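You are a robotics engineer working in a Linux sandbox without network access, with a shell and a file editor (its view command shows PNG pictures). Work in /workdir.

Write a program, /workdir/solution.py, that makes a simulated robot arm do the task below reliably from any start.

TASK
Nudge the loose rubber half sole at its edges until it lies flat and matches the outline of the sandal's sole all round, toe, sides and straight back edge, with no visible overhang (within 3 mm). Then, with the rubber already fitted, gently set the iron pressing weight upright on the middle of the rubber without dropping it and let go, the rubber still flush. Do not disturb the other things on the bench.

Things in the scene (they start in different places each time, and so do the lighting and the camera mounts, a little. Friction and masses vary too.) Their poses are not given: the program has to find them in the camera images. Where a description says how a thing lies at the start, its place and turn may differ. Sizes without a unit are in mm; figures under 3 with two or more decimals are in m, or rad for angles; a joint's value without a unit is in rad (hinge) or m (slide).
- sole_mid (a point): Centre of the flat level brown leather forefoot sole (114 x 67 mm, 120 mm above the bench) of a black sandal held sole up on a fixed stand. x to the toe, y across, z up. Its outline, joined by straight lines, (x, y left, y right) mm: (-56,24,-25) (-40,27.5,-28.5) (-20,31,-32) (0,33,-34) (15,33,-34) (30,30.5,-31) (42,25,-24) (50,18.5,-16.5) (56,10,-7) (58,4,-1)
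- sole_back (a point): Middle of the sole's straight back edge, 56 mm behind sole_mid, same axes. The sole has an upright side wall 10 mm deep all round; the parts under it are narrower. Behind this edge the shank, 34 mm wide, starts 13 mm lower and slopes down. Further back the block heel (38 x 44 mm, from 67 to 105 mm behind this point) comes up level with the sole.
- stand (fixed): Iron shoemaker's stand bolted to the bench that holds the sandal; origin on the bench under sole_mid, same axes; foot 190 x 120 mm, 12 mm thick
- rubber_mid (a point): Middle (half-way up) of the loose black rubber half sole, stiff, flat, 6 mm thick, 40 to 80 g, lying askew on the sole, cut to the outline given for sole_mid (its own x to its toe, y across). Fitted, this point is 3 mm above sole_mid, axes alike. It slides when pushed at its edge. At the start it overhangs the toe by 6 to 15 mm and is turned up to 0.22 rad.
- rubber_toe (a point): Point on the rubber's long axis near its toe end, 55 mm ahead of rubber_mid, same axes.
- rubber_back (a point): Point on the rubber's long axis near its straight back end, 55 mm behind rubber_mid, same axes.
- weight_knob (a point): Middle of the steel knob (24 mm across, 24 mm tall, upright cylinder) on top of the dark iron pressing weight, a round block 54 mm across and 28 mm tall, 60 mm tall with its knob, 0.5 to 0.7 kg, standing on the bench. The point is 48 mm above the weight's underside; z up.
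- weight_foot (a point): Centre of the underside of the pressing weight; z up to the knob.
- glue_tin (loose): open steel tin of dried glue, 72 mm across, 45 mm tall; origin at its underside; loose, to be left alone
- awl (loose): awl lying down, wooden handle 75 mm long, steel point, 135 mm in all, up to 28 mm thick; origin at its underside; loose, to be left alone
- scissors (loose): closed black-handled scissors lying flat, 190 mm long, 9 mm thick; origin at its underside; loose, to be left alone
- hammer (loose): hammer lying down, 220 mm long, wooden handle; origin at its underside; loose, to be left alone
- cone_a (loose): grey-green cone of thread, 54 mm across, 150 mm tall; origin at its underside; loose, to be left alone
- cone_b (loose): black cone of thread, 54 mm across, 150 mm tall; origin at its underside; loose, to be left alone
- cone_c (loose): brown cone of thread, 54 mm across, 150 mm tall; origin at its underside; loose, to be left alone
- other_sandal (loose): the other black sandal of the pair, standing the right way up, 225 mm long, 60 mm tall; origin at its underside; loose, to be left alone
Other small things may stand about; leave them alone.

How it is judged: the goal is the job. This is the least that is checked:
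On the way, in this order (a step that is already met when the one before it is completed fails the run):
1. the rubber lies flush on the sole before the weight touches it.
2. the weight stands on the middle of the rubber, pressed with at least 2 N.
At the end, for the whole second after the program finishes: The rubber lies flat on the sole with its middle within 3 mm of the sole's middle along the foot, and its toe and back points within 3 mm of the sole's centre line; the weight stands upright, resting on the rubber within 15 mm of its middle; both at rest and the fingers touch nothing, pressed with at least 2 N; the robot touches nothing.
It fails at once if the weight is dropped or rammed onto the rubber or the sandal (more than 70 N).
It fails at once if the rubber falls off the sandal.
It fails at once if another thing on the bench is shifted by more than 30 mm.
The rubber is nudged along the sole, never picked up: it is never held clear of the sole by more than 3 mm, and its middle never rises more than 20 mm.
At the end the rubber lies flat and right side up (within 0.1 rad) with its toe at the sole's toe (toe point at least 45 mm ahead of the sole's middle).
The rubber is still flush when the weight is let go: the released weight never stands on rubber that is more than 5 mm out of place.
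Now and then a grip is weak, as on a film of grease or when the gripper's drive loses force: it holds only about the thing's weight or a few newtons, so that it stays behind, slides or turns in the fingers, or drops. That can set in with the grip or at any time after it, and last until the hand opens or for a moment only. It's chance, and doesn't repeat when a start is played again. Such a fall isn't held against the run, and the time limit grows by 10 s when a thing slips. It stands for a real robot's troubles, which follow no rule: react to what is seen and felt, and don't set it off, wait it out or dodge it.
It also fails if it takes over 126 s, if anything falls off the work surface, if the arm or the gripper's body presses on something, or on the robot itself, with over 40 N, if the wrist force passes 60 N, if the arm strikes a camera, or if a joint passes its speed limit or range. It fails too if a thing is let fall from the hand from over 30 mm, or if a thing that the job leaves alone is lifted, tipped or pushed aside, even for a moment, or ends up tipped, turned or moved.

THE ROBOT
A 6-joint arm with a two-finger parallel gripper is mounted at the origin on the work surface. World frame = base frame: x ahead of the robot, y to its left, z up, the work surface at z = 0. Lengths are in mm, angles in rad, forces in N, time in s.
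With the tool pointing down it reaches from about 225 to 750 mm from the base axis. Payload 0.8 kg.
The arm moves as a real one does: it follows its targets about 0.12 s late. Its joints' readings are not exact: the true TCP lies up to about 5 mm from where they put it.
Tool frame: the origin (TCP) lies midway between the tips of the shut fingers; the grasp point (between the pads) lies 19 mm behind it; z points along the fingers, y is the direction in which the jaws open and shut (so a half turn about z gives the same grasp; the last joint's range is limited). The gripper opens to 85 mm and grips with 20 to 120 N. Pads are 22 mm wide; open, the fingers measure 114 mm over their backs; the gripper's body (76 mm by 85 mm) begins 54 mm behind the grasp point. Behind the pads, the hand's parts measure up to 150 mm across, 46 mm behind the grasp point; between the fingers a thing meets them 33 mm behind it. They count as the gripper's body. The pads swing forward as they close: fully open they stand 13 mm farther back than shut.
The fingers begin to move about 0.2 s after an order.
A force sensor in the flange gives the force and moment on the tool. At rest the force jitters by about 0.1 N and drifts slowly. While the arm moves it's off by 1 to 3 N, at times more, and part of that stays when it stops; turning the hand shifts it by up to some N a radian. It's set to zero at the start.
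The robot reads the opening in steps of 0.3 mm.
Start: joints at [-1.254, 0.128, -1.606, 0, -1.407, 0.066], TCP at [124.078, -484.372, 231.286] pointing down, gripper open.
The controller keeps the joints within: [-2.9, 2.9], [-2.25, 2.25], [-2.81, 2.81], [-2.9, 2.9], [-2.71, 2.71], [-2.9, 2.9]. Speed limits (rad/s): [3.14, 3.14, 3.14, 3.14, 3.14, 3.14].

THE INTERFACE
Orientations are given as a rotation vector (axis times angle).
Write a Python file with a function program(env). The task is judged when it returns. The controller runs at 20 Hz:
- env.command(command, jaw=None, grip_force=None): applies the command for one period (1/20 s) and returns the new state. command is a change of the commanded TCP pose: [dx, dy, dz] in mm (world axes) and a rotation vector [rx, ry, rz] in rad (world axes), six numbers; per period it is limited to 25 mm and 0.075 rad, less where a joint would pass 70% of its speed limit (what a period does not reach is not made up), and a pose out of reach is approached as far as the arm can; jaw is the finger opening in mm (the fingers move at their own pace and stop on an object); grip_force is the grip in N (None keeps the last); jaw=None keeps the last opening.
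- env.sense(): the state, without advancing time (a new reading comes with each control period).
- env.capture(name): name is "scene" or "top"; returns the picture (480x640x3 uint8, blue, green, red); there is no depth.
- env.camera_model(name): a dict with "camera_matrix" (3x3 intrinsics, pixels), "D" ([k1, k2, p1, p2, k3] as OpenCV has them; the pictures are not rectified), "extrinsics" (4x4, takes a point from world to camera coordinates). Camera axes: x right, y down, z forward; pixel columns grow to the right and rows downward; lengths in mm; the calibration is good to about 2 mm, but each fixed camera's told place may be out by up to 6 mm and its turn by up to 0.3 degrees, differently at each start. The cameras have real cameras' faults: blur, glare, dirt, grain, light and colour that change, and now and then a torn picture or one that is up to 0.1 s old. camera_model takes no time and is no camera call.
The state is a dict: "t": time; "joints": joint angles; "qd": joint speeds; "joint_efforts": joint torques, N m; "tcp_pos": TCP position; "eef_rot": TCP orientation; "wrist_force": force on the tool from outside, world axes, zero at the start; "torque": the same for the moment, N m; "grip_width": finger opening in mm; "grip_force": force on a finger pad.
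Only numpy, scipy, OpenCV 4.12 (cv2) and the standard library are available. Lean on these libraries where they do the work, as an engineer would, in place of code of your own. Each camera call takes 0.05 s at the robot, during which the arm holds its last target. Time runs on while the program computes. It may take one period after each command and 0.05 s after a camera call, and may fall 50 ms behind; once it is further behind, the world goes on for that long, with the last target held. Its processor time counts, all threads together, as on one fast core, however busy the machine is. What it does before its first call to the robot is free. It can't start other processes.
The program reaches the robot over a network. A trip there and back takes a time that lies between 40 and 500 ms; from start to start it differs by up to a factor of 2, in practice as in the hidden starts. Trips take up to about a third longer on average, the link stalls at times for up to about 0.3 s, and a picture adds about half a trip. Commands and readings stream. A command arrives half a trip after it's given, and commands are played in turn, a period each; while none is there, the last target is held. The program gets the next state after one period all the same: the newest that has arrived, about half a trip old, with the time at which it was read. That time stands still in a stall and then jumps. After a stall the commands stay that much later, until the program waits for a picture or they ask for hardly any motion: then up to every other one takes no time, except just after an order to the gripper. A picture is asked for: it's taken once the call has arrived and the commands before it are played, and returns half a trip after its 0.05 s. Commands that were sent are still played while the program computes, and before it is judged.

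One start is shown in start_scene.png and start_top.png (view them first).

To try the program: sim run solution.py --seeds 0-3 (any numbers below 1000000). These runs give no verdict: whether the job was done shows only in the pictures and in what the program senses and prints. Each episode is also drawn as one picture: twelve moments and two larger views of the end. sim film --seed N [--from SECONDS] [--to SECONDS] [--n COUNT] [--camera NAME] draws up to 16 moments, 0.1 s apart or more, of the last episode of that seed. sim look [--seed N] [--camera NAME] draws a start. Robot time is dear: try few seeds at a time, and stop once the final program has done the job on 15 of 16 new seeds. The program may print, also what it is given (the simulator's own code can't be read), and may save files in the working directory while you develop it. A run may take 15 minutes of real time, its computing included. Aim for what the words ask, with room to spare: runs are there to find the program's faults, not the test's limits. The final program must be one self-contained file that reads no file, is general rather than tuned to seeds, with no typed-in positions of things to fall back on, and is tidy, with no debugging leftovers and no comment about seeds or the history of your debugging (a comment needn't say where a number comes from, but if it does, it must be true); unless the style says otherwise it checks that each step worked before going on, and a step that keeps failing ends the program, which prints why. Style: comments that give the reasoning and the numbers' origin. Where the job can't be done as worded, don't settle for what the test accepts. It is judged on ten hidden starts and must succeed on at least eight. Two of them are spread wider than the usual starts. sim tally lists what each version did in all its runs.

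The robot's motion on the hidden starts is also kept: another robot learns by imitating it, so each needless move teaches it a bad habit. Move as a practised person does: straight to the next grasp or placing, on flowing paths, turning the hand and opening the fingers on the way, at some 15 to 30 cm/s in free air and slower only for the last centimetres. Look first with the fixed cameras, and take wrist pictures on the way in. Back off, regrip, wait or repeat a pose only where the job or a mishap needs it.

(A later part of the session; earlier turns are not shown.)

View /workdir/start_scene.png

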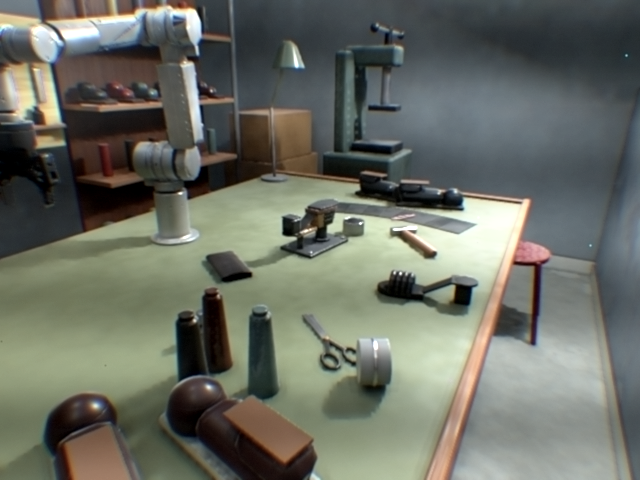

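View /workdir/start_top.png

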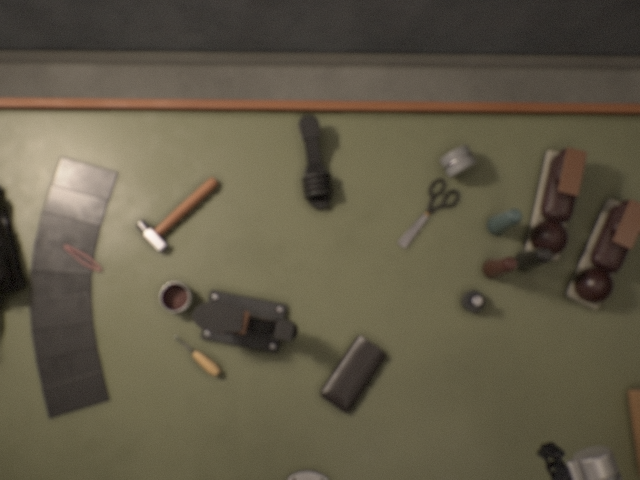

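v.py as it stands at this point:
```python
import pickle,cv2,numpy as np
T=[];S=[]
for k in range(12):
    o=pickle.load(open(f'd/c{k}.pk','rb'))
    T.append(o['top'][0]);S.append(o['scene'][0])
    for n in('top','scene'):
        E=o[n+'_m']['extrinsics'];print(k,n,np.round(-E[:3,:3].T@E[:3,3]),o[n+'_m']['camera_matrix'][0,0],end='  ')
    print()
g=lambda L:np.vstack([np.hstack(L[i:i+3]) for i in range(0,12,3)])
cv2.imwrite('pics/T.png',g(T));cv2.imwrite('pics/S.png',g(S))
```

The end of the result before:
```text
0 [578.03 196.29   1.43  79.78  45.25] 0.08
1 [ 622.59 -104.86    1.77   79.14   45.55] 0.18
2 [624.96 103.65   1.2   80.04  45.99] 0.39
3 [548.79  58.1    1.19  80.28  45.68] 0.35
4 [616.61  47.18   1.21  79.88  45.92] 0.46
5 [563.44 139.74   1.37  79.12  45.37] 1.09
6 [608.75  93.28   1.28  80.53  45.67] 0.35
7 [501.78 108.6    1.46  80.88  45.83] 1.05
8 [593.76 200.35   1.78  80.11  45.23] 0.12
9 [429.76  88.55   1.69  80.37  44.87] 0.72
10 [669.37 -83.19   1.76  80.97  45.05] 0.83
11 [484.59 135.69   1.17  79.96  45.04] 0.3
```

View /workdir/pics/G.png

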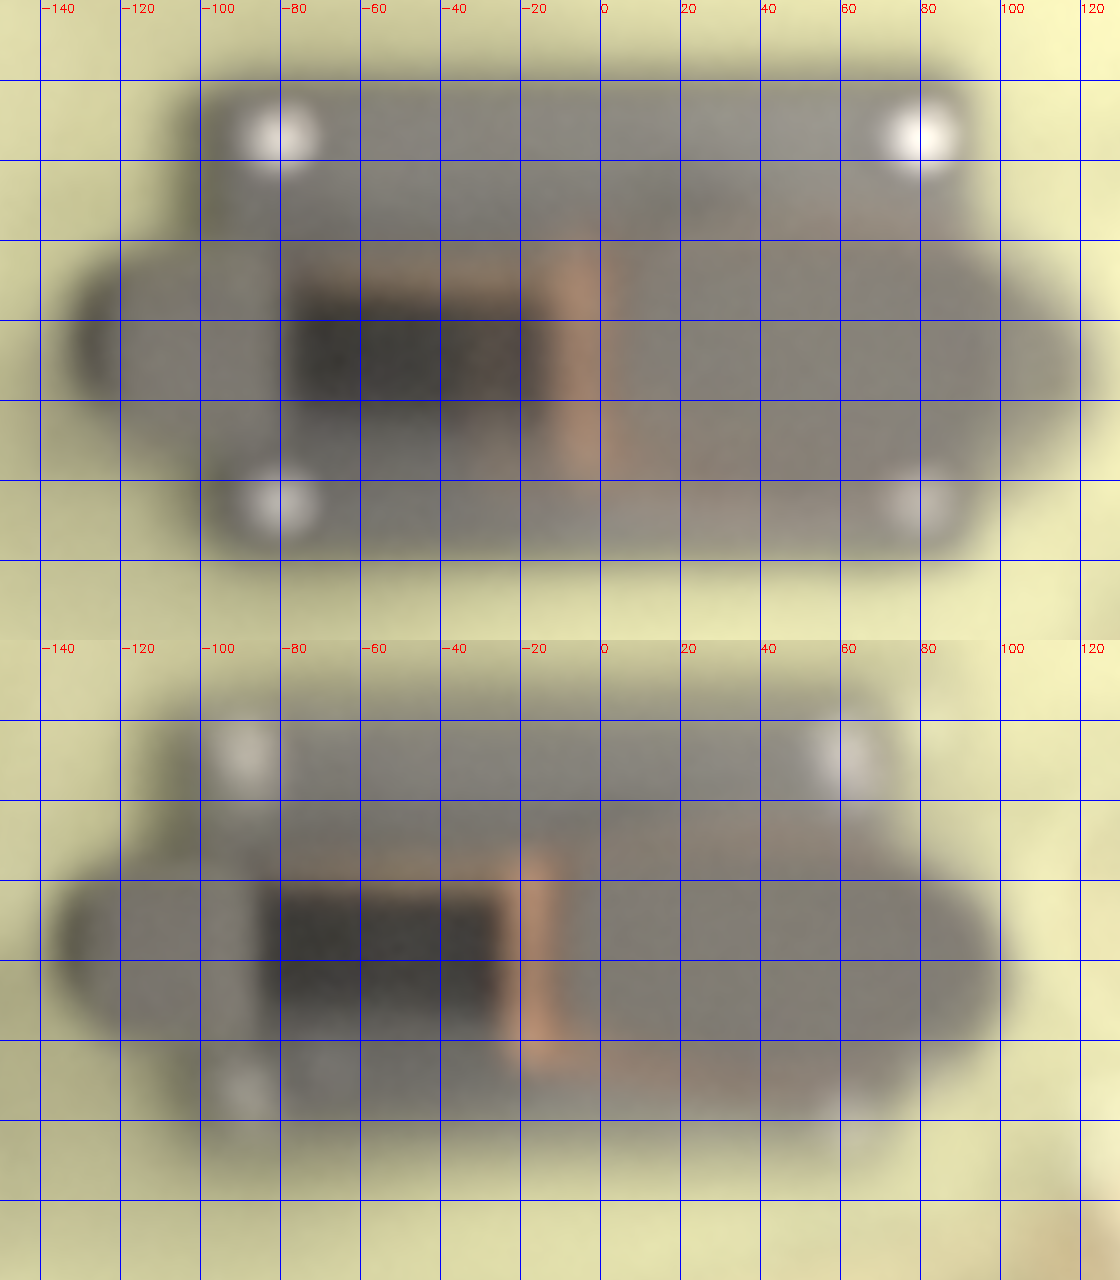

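```bash
cd /workdir; cat > vis.py <<'E'
import cv2
import numpy as np
from scipy.optimize import least_squares
from scipy.spatial.transform import Rotation

# ---------------------------------------------------------------- geometry
# All in mm in the sole's frame (x to the toe, y to its left), from the task sheet.
STATIONS = np.array([(-56, 24, -25), (-40, 27.5, -28.5), (-20, 31, -32), (0, 33, -34),
                     (15, 33, -34), (30, 30.5, -31), (42, 25, -24), (50, 18.5, -16.5),
                     (56, 10, -7), (58, 4, -1)])
OUTLINE = np.vstack([STATIONS[:, [0, 2]], STATIONS[::-1, [0, 1]]])
SOLE_Z, WALL_Z, RUBBER_Z = 120.0, 110.0, 126.0
KNOB_R, KNOB_TOP, BLOCK_R, BLOCK_TOP = 12.0, 60.0, 27.0, 28.0
# Not on the sheet, measured in rectified top pictures: the foot's centre lies 35 mm behind
# sole_mid and its four bright bolts 80 mm along and 45 mm across from that centre.
FOOT_X = -35.0
BOLTS = [(FOOT_X + x, y) for x in (-80, 80) for y in (-45, 45)]
REACH = (225.0, 750.0)


class Failure(Exception):
    """A step that cannot be made to work; the message says why."""


def rot2(angle):
    c, s = np.cos(angle), np.sin(angle)
    return np.array([[c, -s], [s, c]])


def place(pose, points):
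    """Points given in the frame pose = (x, y, yaw), expressed in that frame's parent."""
    return np.asarray(points, float) @ rot2(pose[2]).T + pose[:2]


def box(x0, x1, half):
    return np.array([(x0, -half), (x1, -half), (x1, half), (x0, half)], float)


def disc(centre, radius, n=12):
    a = np.arange(n) * 2 * np.pi / n
    return np.asarray(centre, float) + radius * np.c_[np.cos(a), np.sin(a)]


def prism(points, *heights):
    return np.vstack([np.c_[points, np.broadcast_to(z, len(points))] for z in heights])


# ---------------------------------------------------------------- vision
class Camera:
    def __init__(self, model):
        self.K, self.D = np.asarray(model["camera_matrix"]), np.asarray(model["D"])
        E = np.asarray(model["extrinsics"])
        self.R, self.t = E[:3, :3], E[:3, 3]
        self.centre = -self.R.T @ self.t

    def project(self, points):
        """World points to pixels; this lens has radial distortion only."""
        p = np.asarray(points, float) @ self.R.T + self.t
        n = p[..., :2] / p[..., 2:]
        r2 = (n * n).sum(-1, keepdims=True)
        n = n * (1 + r2 * (self.D[0] + r2 * (self.D[1] + r2 * self.D[4])))
        return n * self.K[[0, 1], [0, 1]] + self.K[:2, 2]


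class Plan:
    """The picture resampled onto a level plane, as a map with x and y as row and column."""
    ORIGIN, SIZE = np.array([0.0, -700.0]), (880, 1400)

    def __init__(self, camera, picture, z, cell):
        axes = [o + np.arange(0, n, cell) for o, n in zip(self.ORIGIN, self.SIZE)]
        self.xy = np.stack(np.meshgrid(*axes, indexing="ij"), -1)
        pixels = camera.project(np.dstack([self.xy, np.full(self.xy.shape[:2], z)]))
        self.image = cv2.remap(picture, pixels.astype(np.float32), None, cv2.INTER_LINEAR,
                               borderMode=cv2.BORDER_REPLICATE)
        self.cell = cell
        self.radius = np.hypot(self.xy[..., 0], self.xy[..., 1])

    def things(self):
        """0 on the bare bench to 1 on things, by hue, which a shadow hardly changes."""
        log = np.log(cv2.GaussianBlur(self.image, (0, 0), 0.8) + 8)
        b, g, r = cv2.split(log)
        green = g - 0.6 * r - 0.4 * b
        # The bench is the greenest large surface, so a wide median finds its local hue.
        as_bytes = np.clip(128 + 400 * green, 0, 255).astype(np.uint8)
        bench = (cv2.medianBlur(as_bytes, 2 * int(200 / self.cell) + 1) - 128.0) / 400
        span = np.median(bench) - np.percentile(green, 6)
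        return np.clip((bench - green) / span, 0, 1).astype(np.float32)

    def peaks(self, score, count, apart):
        """The best few separate maxima of score within the arm's reach, as map indices."""
        size = 2 * int(apart / self.cell) + 1
        tops = (score == cv2.dilate(score, np.ones((size, size), np.uint8)))
        tops &= (self.radius > REACH[0]) & (self.radius < REACH[1] + 30)
        found = np.argwhere(tops)
        return [tuple(i) for i in found[np.argsort(-score[tops])[:count]]]


class Patch:
    """Fits flat-coloured convex solids to a cut-out of the picture.

    A pixel is 2.3 mm and the blur is wider still, so single edges are too coarse for a 3 mm
    job; a blurred drawing compared with all the pixels at once is not. The solids' colours
    are solved for, as the light changes from start to start.
    """
    BLUR = 1.5      # px, the top camera's blur
    SHADING = 5.0   # px; anything smoother than this is taken for lighting and removed
    # Brightness and two hues; hue counts for more because shadows leave it alone.
    CHANNELS = np.array([[0.33, 0.33, 0.33], [-0.8, 2.0, -1.2], [-1.2, 0, 1.2]], np.float32).T

    def __init__(self, camera, picture, solids, margin):
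        self.camera = camera
        pixels = camera.project(np.vstack([s for layer in solids for s in layer]))
        self.low = np.maximum(pixels.min(0) - margin, 0).astype(int)
        high = np.minimum(pixels.max(0) + margin, picture.shape[1::-1]).astype(int)
        self.image = picture[self.low[1]:high[1], self.low[0]:high[0]]
        self.shape = self.image.shape[:2]
        self.target = self.detail(self.image @ self.CHANNELS)
        self.weight = np.ones((len(self.target), 1), np.float32)

    def detail(self, image):
        image = image - cv2.GaussianBlur(image, (0, 0), self.SHADING)
        return image.reshape(-1, image.shape[2])

    def cover(self, solid):
        """Share of each pixel that the solid covers, smooth in the solid's position."""
        hull = cv2.convexHull((self.camera.project(solid) - self.low).astype(np.float32))[:, 0]
        edge = np.roll(hull, -1, 0) - hull
        normal = edge[:, ::-1] * np.float32([1, -1]) / np.hypot(*edge.T)[:, None]
        x0, y0 = np.maximum(hull.min(0) - 1, 0).astype(int)
        x1, y1 = np.minimum(hull.max(0) + 2, self.shape[::-1]).astype(int)
        cover = np.zeros(self.shape, np.float32)
        if x1 > x0 and y1 > y0:
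            across = normal[:, :1] * np.arange(x0, x1, dtype=np.float32)
            down = normal[:, 1:] * np.arange(y0, y1, dtype=np.float32)
            down -= (normal * hull).sum(1)[:, None]
            outside = (down[:, :, None] + across[:, None, :]).max(0)
            cover[y0:y1, x0:x1] = np.clip(0.5 - outside, 0, 1)
        return cover

    def compare(self, solids):
        """Residual and colours (relative to the bench) for layers listed from the bottom up."""
        free, seen = 1.0, []
        for layer in solids[::-1]:
            cover = np.max([self.cover(s) for s in layer], 0)
            seen.insert(0, cover * free)
            free = free * (1 - cover)
        basis = self.detail(cv2.GaussianBlur(np.dstack(seen), (0, 0), self.BLUR))
        weighted = basis * self.weight ** 2
        colours = np.linalg.solve(weighted.T @ basis + 0.02 * np.eye(len(seen), dtype=np.float32),
                                  weighted.T @ self.target)
        return self.target - basis @ colours, colours

    def explained(self, solids):
        residual, _ = self.compare(solids)
        return 1 - float((residual ** 2).sum() / (self.target ** 2).sum())

    def fit(self, draw, guess, steps, rounds=3):
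        """Least squares over draw's parameters, down-weighting shadow edges and neighbours."""
        guess, steps = np.asarray(guess, float), np.asarray(steps, float)

        def residual(p):
            return (self.compare(draw(p * steps))[0] * self.weight).ravel().astype(float)

        def jacobian(p):
            here = residual(p)
            return np.stack([residual(p + d) - here for d in np.eye(len(p))], 1)

        p = guess / steps
        for _ in range(rounds):
            p = least_squares(residual, p, jacobian, method="lm", max_nfev=4, xtol=1e-6).x
            miss = (self.compare(draw(p * steps))[0] ** 2).sum(1).reshape(self.shape)
            miss = cv2.GaussianBlur(miss, (0, 0), 1.5).reshape(-1, 1)
            self.weight = 1 / np.sqrt(1 + miss / (3 * np.median(miss)))
        return p * steps


def sandal_solids(sole, rubber):
    """The stand, sandal and rubber in layers of one colour; rubber is relative to sole."""
    def solid(points, *heights):
        return prism(place(sole, points), *heights)

    heel_top = np.array([(-123, -22), (-123, 22), (-150, 22), (-161, 10), (-161, -10), (-150, -22)])
    return [
        [solid(box(FOOT_X - 95, FOOT_X + 95, 60), 0, 12)],
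        [solid(disc(b, 7, 8), 15) for b in BOLTS],
        [solid(box(-123, -56, 17), 62)],                                 # the last's brown arm
        [solid(box(-123, -56, 17), np.array([76, 107, 107, 76])),        # shank
         solid(disc((-148, 0), 23), 72)],                                # heel seat
        [solid(heel_top, SOLE_Z)],
        [solid(OUTLINE, WALL_Z, SOLE_Z)],
        [solid(OUTLINE, SOLE_Z)],
        [solid(place(rubber, OUTLINE), SOLE_Z, RUBBER_Z)],
    ]


def weight_solids(xy):
    return [[prism(disc(xy, BLOCK_R, 16), 0, BLOCK_TOP)],
            [prism(disc(xy, KNOB_R), KNOB_TOP - 24, KNOB_TOP)],
            [prism(disc(xy, KNOB_R), KNOB_TOP)]]


def find_sandal(camera, picture):
    """Pose of the sole in the world and of the rubber on the sole."""
    plan = Plan(camera, picture, 12.0, 5.0)
    things = plan.things()
    grid = np.stack(np.meshgrid(*[np.arange(-27, 28) * plan.cell] * 2, indexing="ij"), -1)
    yaws = np.arange(0, np.pi, np.pi / 24)
    scores = []
    for yaw in yaws:
        # The foot is a 190 x 120 block with bare bench along both long sides.
        along, across = np.abs(grid @ rot2(yaw)).transpose(2, 0, 1)
        inside = (along < 95) & (across < 60)
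        beside = (along < 115) & (across < 80) & (across > 30) & ~inside
        kernel = inside / inside.sum() - beside / beside.sum()
        scores.append(cv2.filter2D(things, -1, kernel.astype(np.float32)))
    scores = np.array(scores)
    typical = np.array([10.0, 0, 0])
    trials = []
    for i in plan.peaks(scores.max(0), 3, 60):
        for turn in (0, np.pi):
            yaw = yaws[scores[:, i[0], i[1]].argmax()] + turn
            sole = np.r_[plan.xy[i] - rot2(yaw) @ (FOOT_X, 0), yaw]
            patch = Patch(camera, picture, sandal_solids(sole, typical), 10)
            sole = patch.fit(lambda p: sandal_solids(p, typical), sole, (1, 1, 0.01), 1)
            trials.append((patch.explained(sandal_solids(sole, typical)), sole, patch))
    print([round(t[0], 2) for t in trials], end=' ')
    _, sole, patch = max(trials, key=lambda t: t[0])
    p = patch.fit(lambda p: sandal_solids(p[:3], p[3:]), np.r_[sole, typical],
                  (0.4, 0.4, 0.004, 0.4, 0.4, 0.008))
    return p[:3], p[3:], patch


def find_weight(camera, picture, sole):
    """Where the weight stands: a bright knob on a dark round block."""
    plan = Plan(camera, picture, KNOB_TOP, 3.0)
    light = np.log(plan.image.mean(2) + 8)
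    spots = cv2.GaussianBlur(light, (0, 0), 2.0) - cv2.GaussianBlur(light, (0, 0), 5.0)
    trials = []
    for i in plan.peaks(spots, 25, 15):
        along, across = (plan.xy[i] - sole[:2]) @ rot2(sole[2]) - (FOOT_X, 0)
        if abs(along) < 105 and abs(across) < 70:
            continue    # a bolt of the stand
        patch = Patch(camera, picture, weight_solids(plan.xy[i]), 5)
        solids = weight_solids(plan.xy[i])
        block, _, knob = patch.compare(solids)[1][:, 0]
        if block < 0 and knob > 0.7 * block:
            trials.append((patch.explained(solids), plan.xy[i], patch))
    trials.sort(key=lambda t: -t[0])
    print([round(t[0], 2) for t in trials[:3]], end=' ')
    _, xy, patch = trials[0]
    return patch.fit(weight_solids, xy, (0.4, 0.4)), patch
E
cat > tv.py <<'E'
import pickle,time,sys
from vis import *
P=np.load('poses.npy');T=[];M=[]
for k in range(12):
    o=pickle.load(open(f'd/c{k}.pk','rb'));cam=Camera(o['top_m'])
    for j in (0,1):
        im=o['top'][j].astype(np.float32);t=time.process_time()
        s,r,pa=find_sandal(cam,im);w,pw=find_weight(cam,im,s)
        print('\n  ',k,s.round(3),'d',(place(s,[FOOT_X,0])-P[k][:2]).round(1),round(s[2]-P[k][2],3),'rub',r.round(2),'ex',round(pa.explained(sandal_solids(s,r)),2),'w',w.round(1),round(pw.explained(weight_solids(w)),2),round(time.process_time()-t,2))
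    res=pa.compare(sandal_solids(s,r))[0]
    a=np.clip(pa.image/np.percentile(pa.image,99)*255,0,255).astype(np.uint8);a=cv2.resize(a,None,fx=4,fy=4,interpolation=cv2.INTER_CUBIC)
    for S,c in((prism(place(s,OUTLINE),120),(0,0,255)),(prism(place(s,place(r,OUTLINE)),126),(255,0,0))):
        cv2.polylines(a,[((cam.project(S)-pa.low+.5)*4).astype(np.int32)],True,c)
    b=cv2.resize(np.clip(128+6*res.reshape(*pa.shape,3)@np.linalg.inv(pa.CHANNELS),0,255).astype(np.uint8),None,fx=4,fy=4)
    T.append(cv2.resize(np.vstack([a,b]),(480,660)))
    th=Plan(cam,im,0,4.).things();cv2.circle(th,(int((w[1]+700)/4),int(w[0]/4)),12,.5);M.append((th[::-1,::-1]*255).astype(np.uint8))
g=lambda L,n=3:np.vstack([np.hstack(L[i:i+n]) for i in range(0,12,n)])
cv2.imwrite('pics/T.png',g(T,4));cv2.imwrite('pics/M.png',g(M,4))
E
OMP_NUM_THREADS=1 OPENBLAS_NUM_THREADS=1 python3 tv.py
```

View /workdir/pics/T.png

View /workdir/pics/M.png

```text
[0.07, 0.12, 0.43, 0.16, 0.03, 0.04] 
Traceback (most recent call last):
  File "/workdir/tv.py", line 8, in <module>
    s,r,pa=find_sandal(cam,im);w,pw=find_weight(cam,im,s)
                                    ~~~~~~~~~~~^^^^^^^^^^
  File "/workdir/vis.py", line 243, in find_weight
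    patch = Patch(camera, picture, weight_solids(plan.xy[i]), 5)
  File "/workdir/vis.py", line 117, in __init__
    self.target = self.detail(self.image @ self.CHANNELS)
                  ~~~~~~~~~~~^^^^^^^^^^^^^^^^^^^^^^^^^^^^
  File "/workdir/vis.py", line 121, in detail
    image = image - cv2.GaussianBlur(image, (0, 0), self.SHADING)
                    ~~~~~~~~~~~~~~~~^^^^^^^^^^^^^^^^^^^^^^^^^^^^^
cv2.error: OpenCV(4.12.0) /io/opencv/modules/imgproc/src/smooth.dispatch.cpp:618: error: (-215:Assertion failed) !_src.empty() in function 'GaussianBlur'
```

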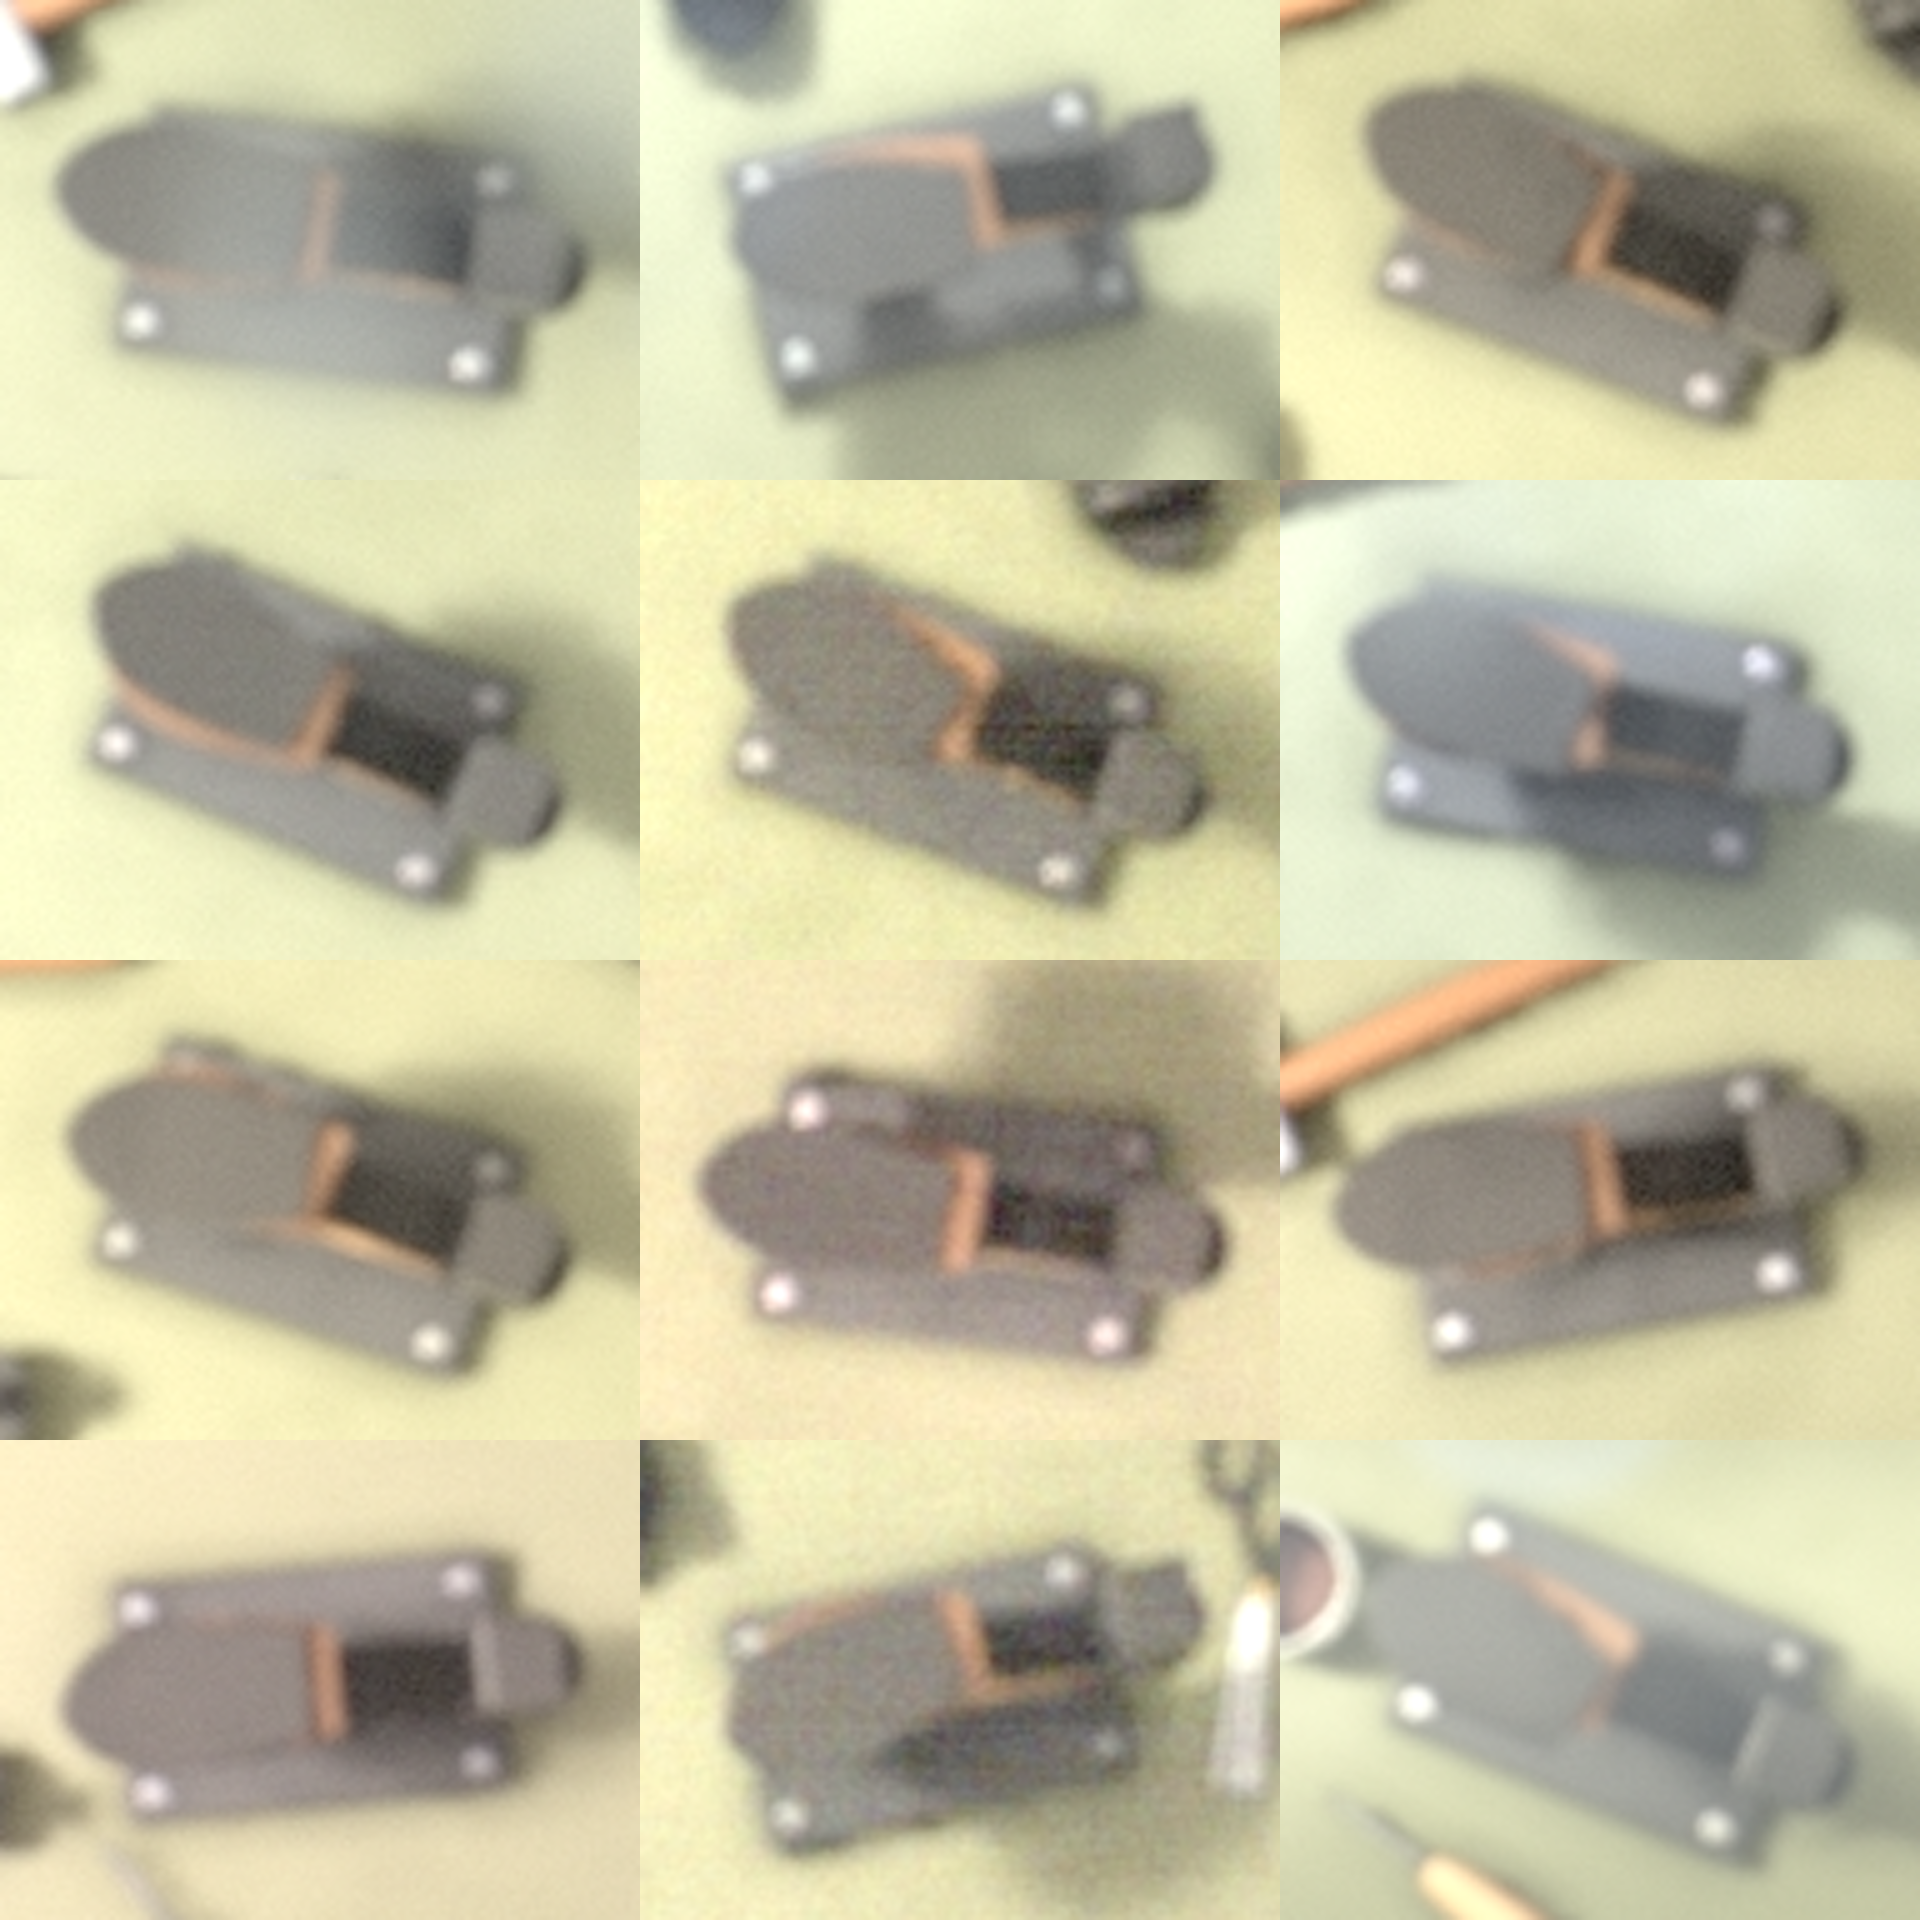

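```text
The path /workdir/pics/M.png does not exist. Please provide a valid path.
```

```bash
cd /workdir; python3 - <<'E'
s=open('vis.py').read()
s=s.replace("""        self.radius = np.hypot(self.xy[..., 0], self.xy[..., 1])
""","""        radius = np.hypot(self.xy[..., 0], self.xy[..., 1])
        in_view = ((pixels > 12) & (pixels < np.array(picture.shape[1::-1]) - 12)).all(-1)
        self.searched = in_view & (radius > REACH[0]) & (radius < REACH[1] + 30)
""").replace("tops &= (self.radius > REACH[0]) & (self.radius < REACH[1] + 30)","tops &= self.searched")
open('vis.py','w').write(s)
E
OMP_NUM_THREADS=1 OPENBLAS_NUM_THREADS=1 python3 tv.py
```

```text
[0.07, 0.12, 0.43, 0.16, 0.03, 0.04] [0.8, 0.43, 0.26] 
   0 [583.117 230.109   1.43 ] d [ 0.2 -0.8] -0.0 rub [10.07 -3.7  -0.06] ex 0.47 w [444.1 397.8] 0.8 2.28
[0.07, 0.12, 0.43, 0.16, 0.03, 0.03] [0.81, 0.42, 0.28] 
   0 [583.125 230.12    1.43 ] d [ 0.2 -0.8] -0.0 rub [ 9.97 -3.67 -0.06] ex 0.47 w [444.1 397.7] 0.8 2.19
[0.49, 0.17, 0.08, 0.08, 0.03, 0.02] [0.68, 0.36, 0.28] 
   1 [613.836 -71.4     1.771] d [-1.8 -0.8] -0.003 rub [ 8.46  5.14 -0.15] ex 0.57 w [568.2 279.4] 0.73 2.71
[0.49, 0.17, 0.08, 0.08, 0.03, 0.02] [0.68, 0.36, 0.28] 
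   1 [613.848 -71.329   1.77 ] d [-1.8 -0.8] -0.004 rub [ 8.35  5.19 -0.15] ex 0.57 w [568.2 279.4] 0.73 2.0
[0.54, 0.18, 0.06, 0.13, 0.06, 0.08] [0.79, 0.33, 0.32] 
   2 [636.576 135.588   1.21 ] d [-0.7 -0.8] 0.006 rub [ 9.51 -2.86 -0.12] ex 0.58 w [ 521.4 -309.2] 0.84 2.23
[0.54, 0.18, 0.07, 0.14, 0.06, 0.1] [0.79, 0.33, 0.32] 
   2 [636.639 135.607   1.21 ] d [-0.7 -0.8] 0.006 rub [ 9.47 -2.81 -0.12] ex 0.58 w [ 521.4 -309.1] 0.84 1.88
[0.5, 0.22, 0.07, 0.15, 0.08, 0.16] [0.79, 0.39, 0.26] 
   3 [561.816  90.935   1.195] d [0.2 0.3] 0.009 rub [ 8.07 -7.46 -0.12] ex 0.66 w [536.5 436.8] 0.8 2.19
[0.5, 0.22, 0.08, 0.15, 0.04, 0.03] [0.8, 0.38, 0.26] 
   3 [561.708  90.88    1.195] d [0.1 0.2] 0.009 rub [ 8.3  -7.62 -0.12] ex 0.66 w [536.5 436.7] 0.8 2.21
[0.37, 0.15, 0.04, 0.1, 0.1, 0.14] [0.72, 0.23, 0.23] 
   4 [628.146  79.346   1.225] d [-0.3 -0.8] 0.014 rub [ 9.35  3.05 -0.2 ] ex 0.42 w [490.9 374.2] 0.74 2.29
[0.36, 0.16, 0.08, 0.1, 0.02, 0.06] [0.73, 0.23, 0.22] 
   4 [628.275  79.426   1.222] d [-0.3 -0.7] 0.012 rub [ 9.33  2.82 -0.2 ] ex 0.41 w [491.  374.1] 0.75 2.83
[0.45, 0.19, 0.04, 0.01, 0.15, 0.13] [0.72, 0.39, 0.35] 
   5 [569.128 173.718   1.372] d [-1.2 -0.3] -0.0 rub [ 6.3   0.34 -0.23] ex 0.55 w [442.8 410.6] 0.71 2.23
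[0.45, 0.19, 0.04, 0.01, 0.15, 0.13] [0.71, 0.39, 0.35] 
   5 [569.087 173.791   1.373] d [-1.2 -0.3] 0.0 rub [ 6.13  0.32 -0.23] ex 0.55 w [442.8 410.6] 0.7 2.12
[0.52, 0.18, 0.11, 0.12, 0.04, 0.04] [0.7, 0.29, 0.22] 
   6 [618.727 126.06    1.279] d [-0.1 -0.7] -0.0 rub [8.14 5.09 0.16] ex 0.6 w [505.6 247.6] 0.72 1.99
[0.52, 0.18, 0.11, 0.12, 0.04, 0.03] [0.7, 0.28, 0.22] 
   6 [618.663 126.185   1.28 ] d [-0.1 -0.6] 0.001 rub [8.03 5.04 0.16] ex 0.61 w [505.7 247.5] 0.73 2.09
[0.5, 0.23, 0.03, 0.05, 0.16, 0.12] [0.71, 0.3, 0.29] 
   7 [506.028 143.263   1.458] d [ 0.3 -0.1] -0.005 rub [12.13  0.22 -0.03] ex 0.5 w [523.7 413.3] 0.74 1.99
[0.49, 0.21, 0.06, 0.05, 0.16, 0.18] [0.69, 0.31, 0.29] 
   7 [506.137 143.37    1.455] d [0.3 0. ] -0.008 rub [11.71  0.26 -0.03] ex 0.5 w [523.9 413.3] 0.73 2.24
[0.38, 0.13, 0.03, 0.03, 0.05, 0.05] [0.75, 0.31, 0.29] 
   8 [586.975 233.94    1.777] d [ 0.4 -0.7] -0.001 rub [11.05 -1.86 -0.05] ex 0.39 w [429.8 299.9] 0.76 2.66
[0.37, 0.13, 0.06, 0.05, 0.02, 0.06] [0.75, 0.4, 0.3] 
   8 [586.949 234.004   1.776] d [ 0.3 -0.6] -0.001 rub [11.1  -1.83 -0.04] ex 0.38 w [429.9 299.8] 0.77 1.97
[0.56, 0.25, 0.14, 0.11, 0.07, 0.09] [0.73, 0.28, 0.26] 
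   9 [425.628 122.979   1.687] d [-0.1 -0.3] -0.0 rub [ 9.31  0.74 -0.03] ex 0.56 w [371.7 260.5] 0.73 1.97
[0.57, 0.25, 0.15, 0.12, 0.06, 0.08] [0.73, 0.28, 0.26] 
   9 [425.706 122.982   1.687] d [ 0.  -0.3] -0.0 rub [ 9.14  0.56 -0.02] ex 0.57 w [371.6 260.5] 0.73 2.08
[0.29, 0.12, 0.06, 0.15, 0.03, 0.05] [0.73, 0.29, 0.27] 
   10 [661.502 -50.242   1.773] d [-0.8 -1.3] 0.009 rub [10.45  6.16  0.17] ex 0.33 w [512.3 292.1] 0.77 2.92
[0.29, 0.12, 0.07, 0.16, 0.12, 0.16] [0.7, 0.29, 0.24] 
   10 [661.524 -50.248   1.771] d [-0.9 -1.4] 0.007 rub [10.6   5.98  0.18] ex 0.32 w [512.4 292. ] 0.74 2.9
[0.34, 0.21, 0.17, 0.19, 0.08, 0.14] [0.85, 0.43, 0.32] 
   11 [497.941 167.472   1.176] d [-0.1 -0.5] 0.003 rub [10.5   6.22 -0.16] ex 0.4 w [ 499.2 -388.6] 0.87 2.12
[0.36, 0.23, 0.17, 0.15, 0.12, 0.18] [0.85, 0.39, 0.37] 
   11 [497.881 167.478   1.176] d [-0.2 -0.5] 0.003 rub [10.95  6.25 -0.15] ex 0.42 w [ 499.  -388.4] 0.87 1.85
```

View /workdir/pics/T.png

View /workdir/pics/M.png

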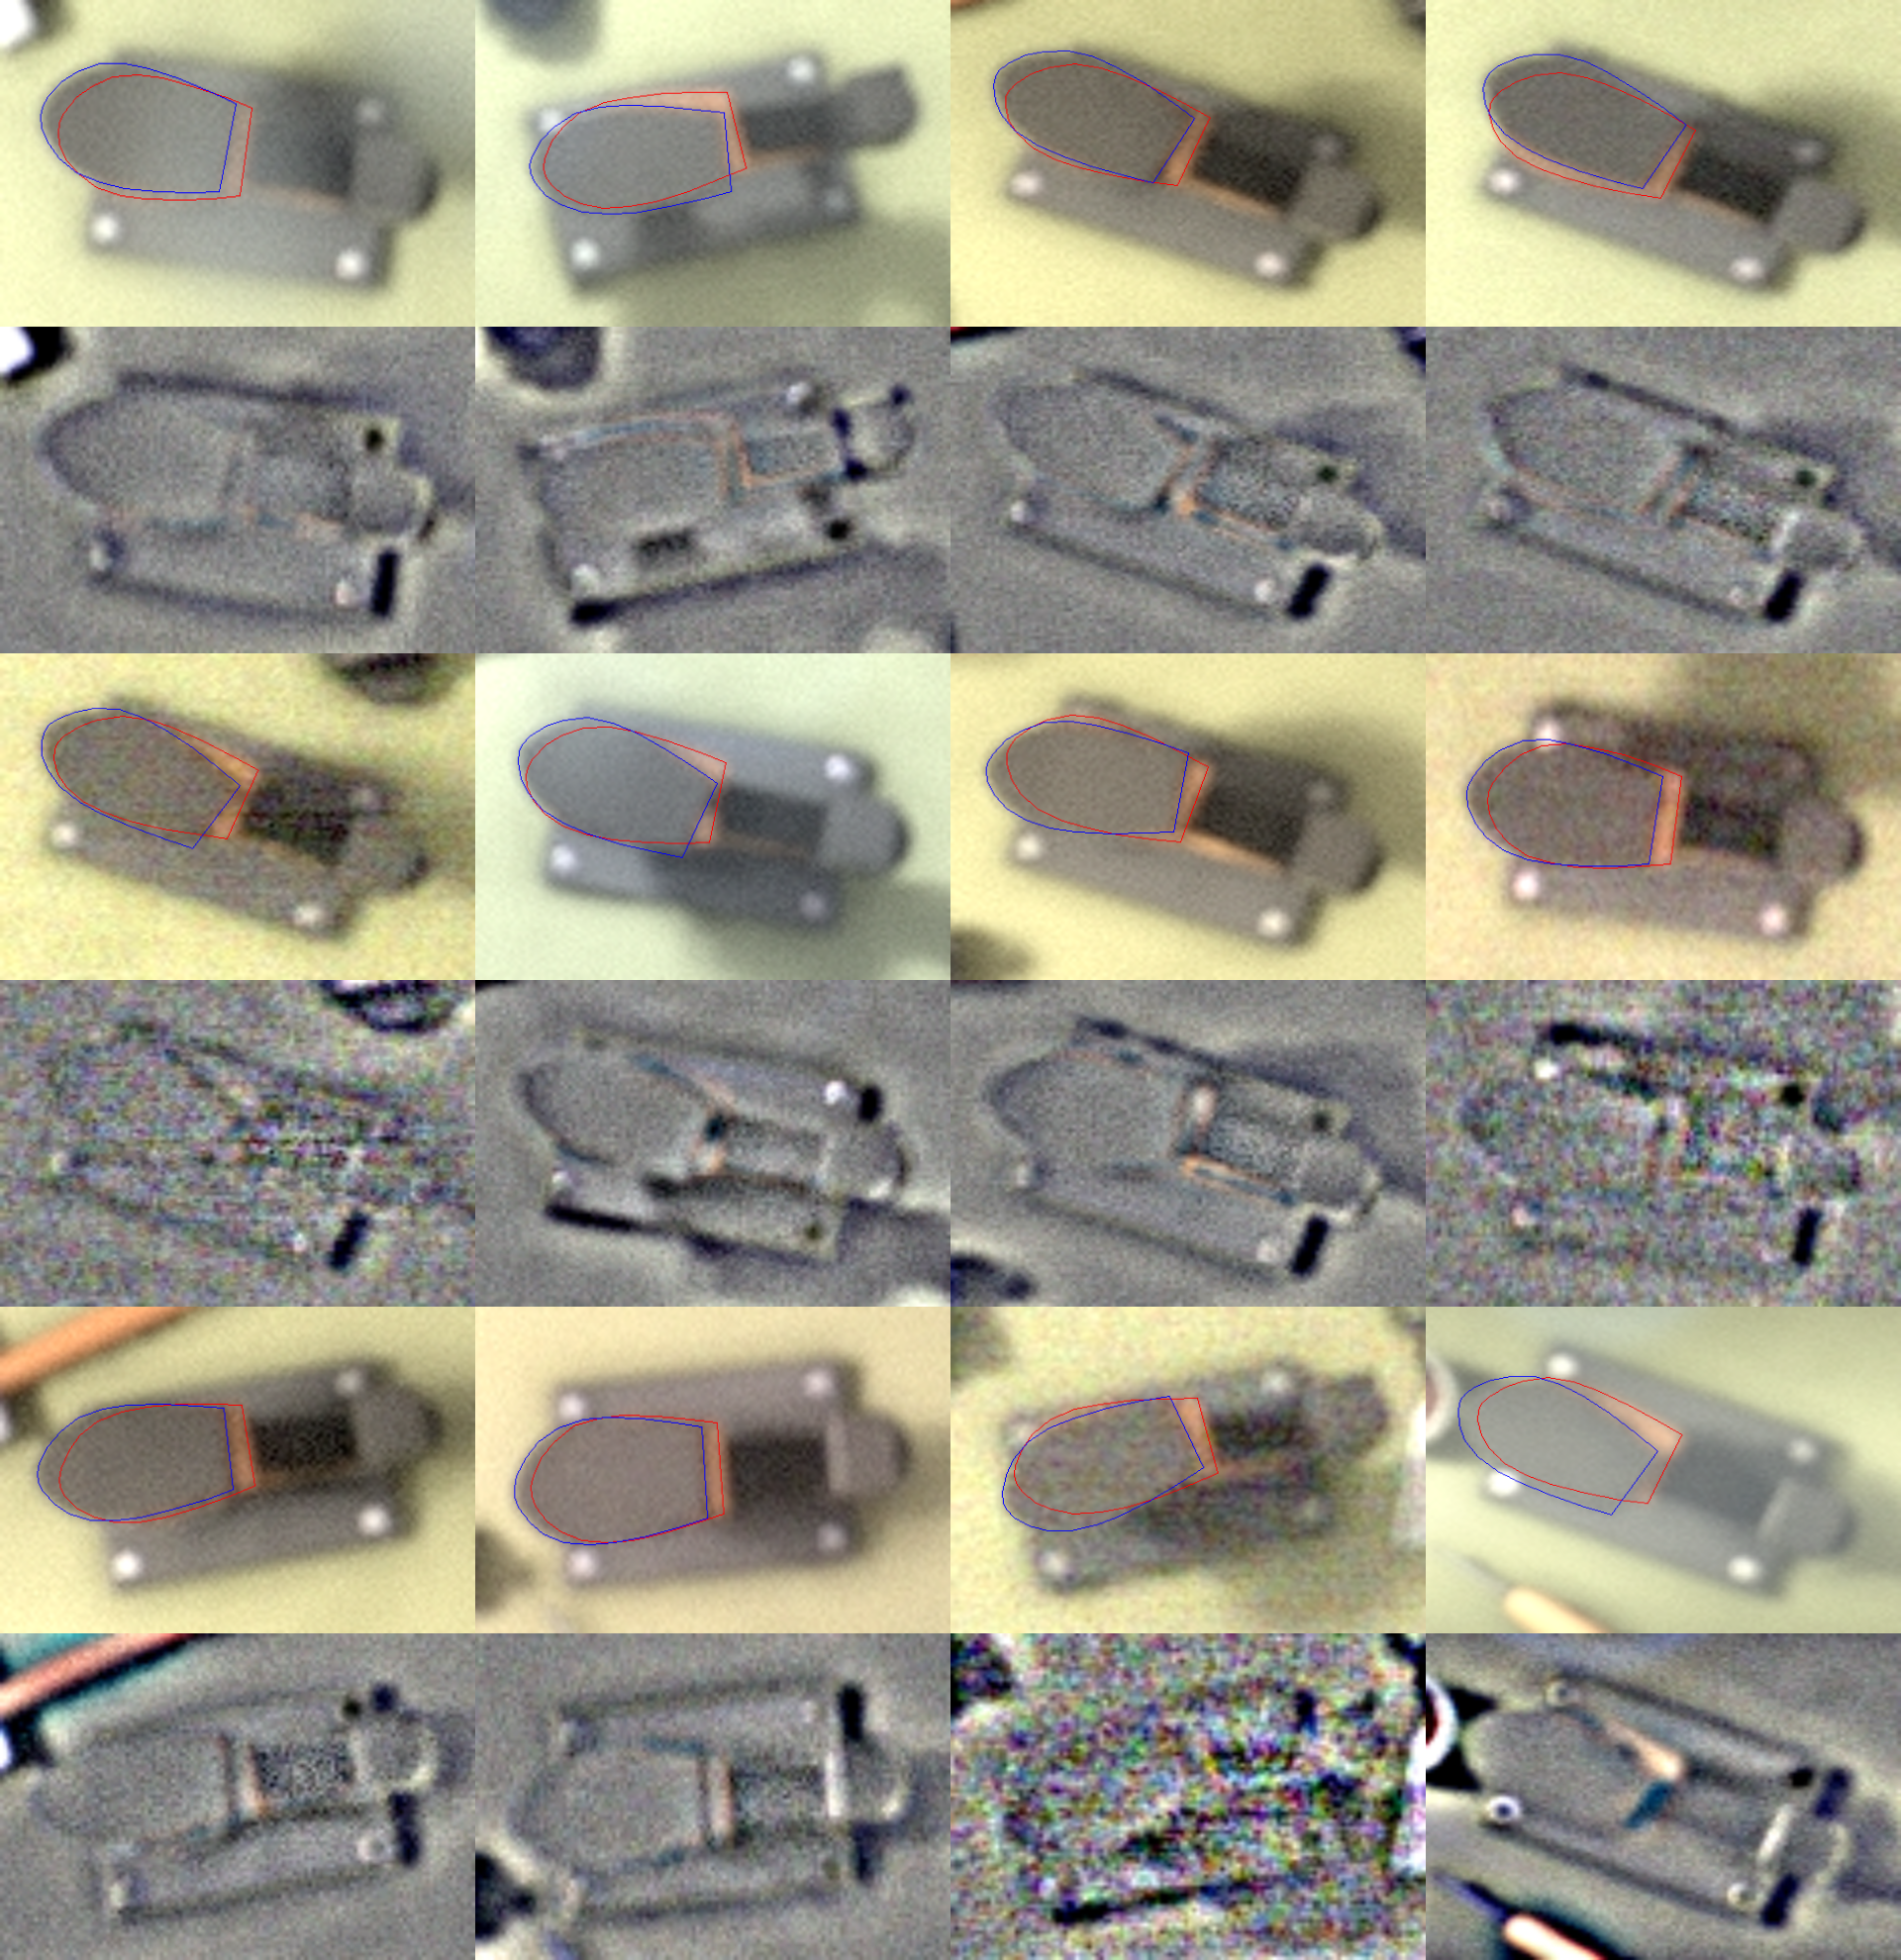

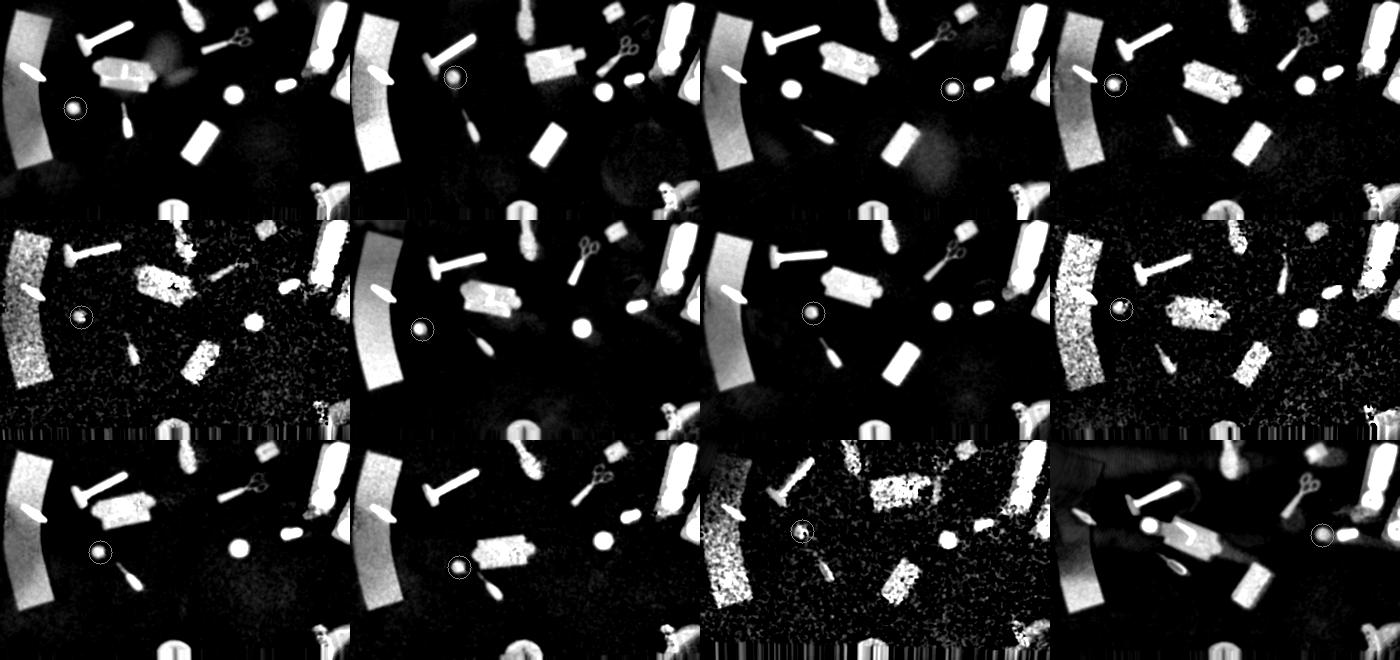

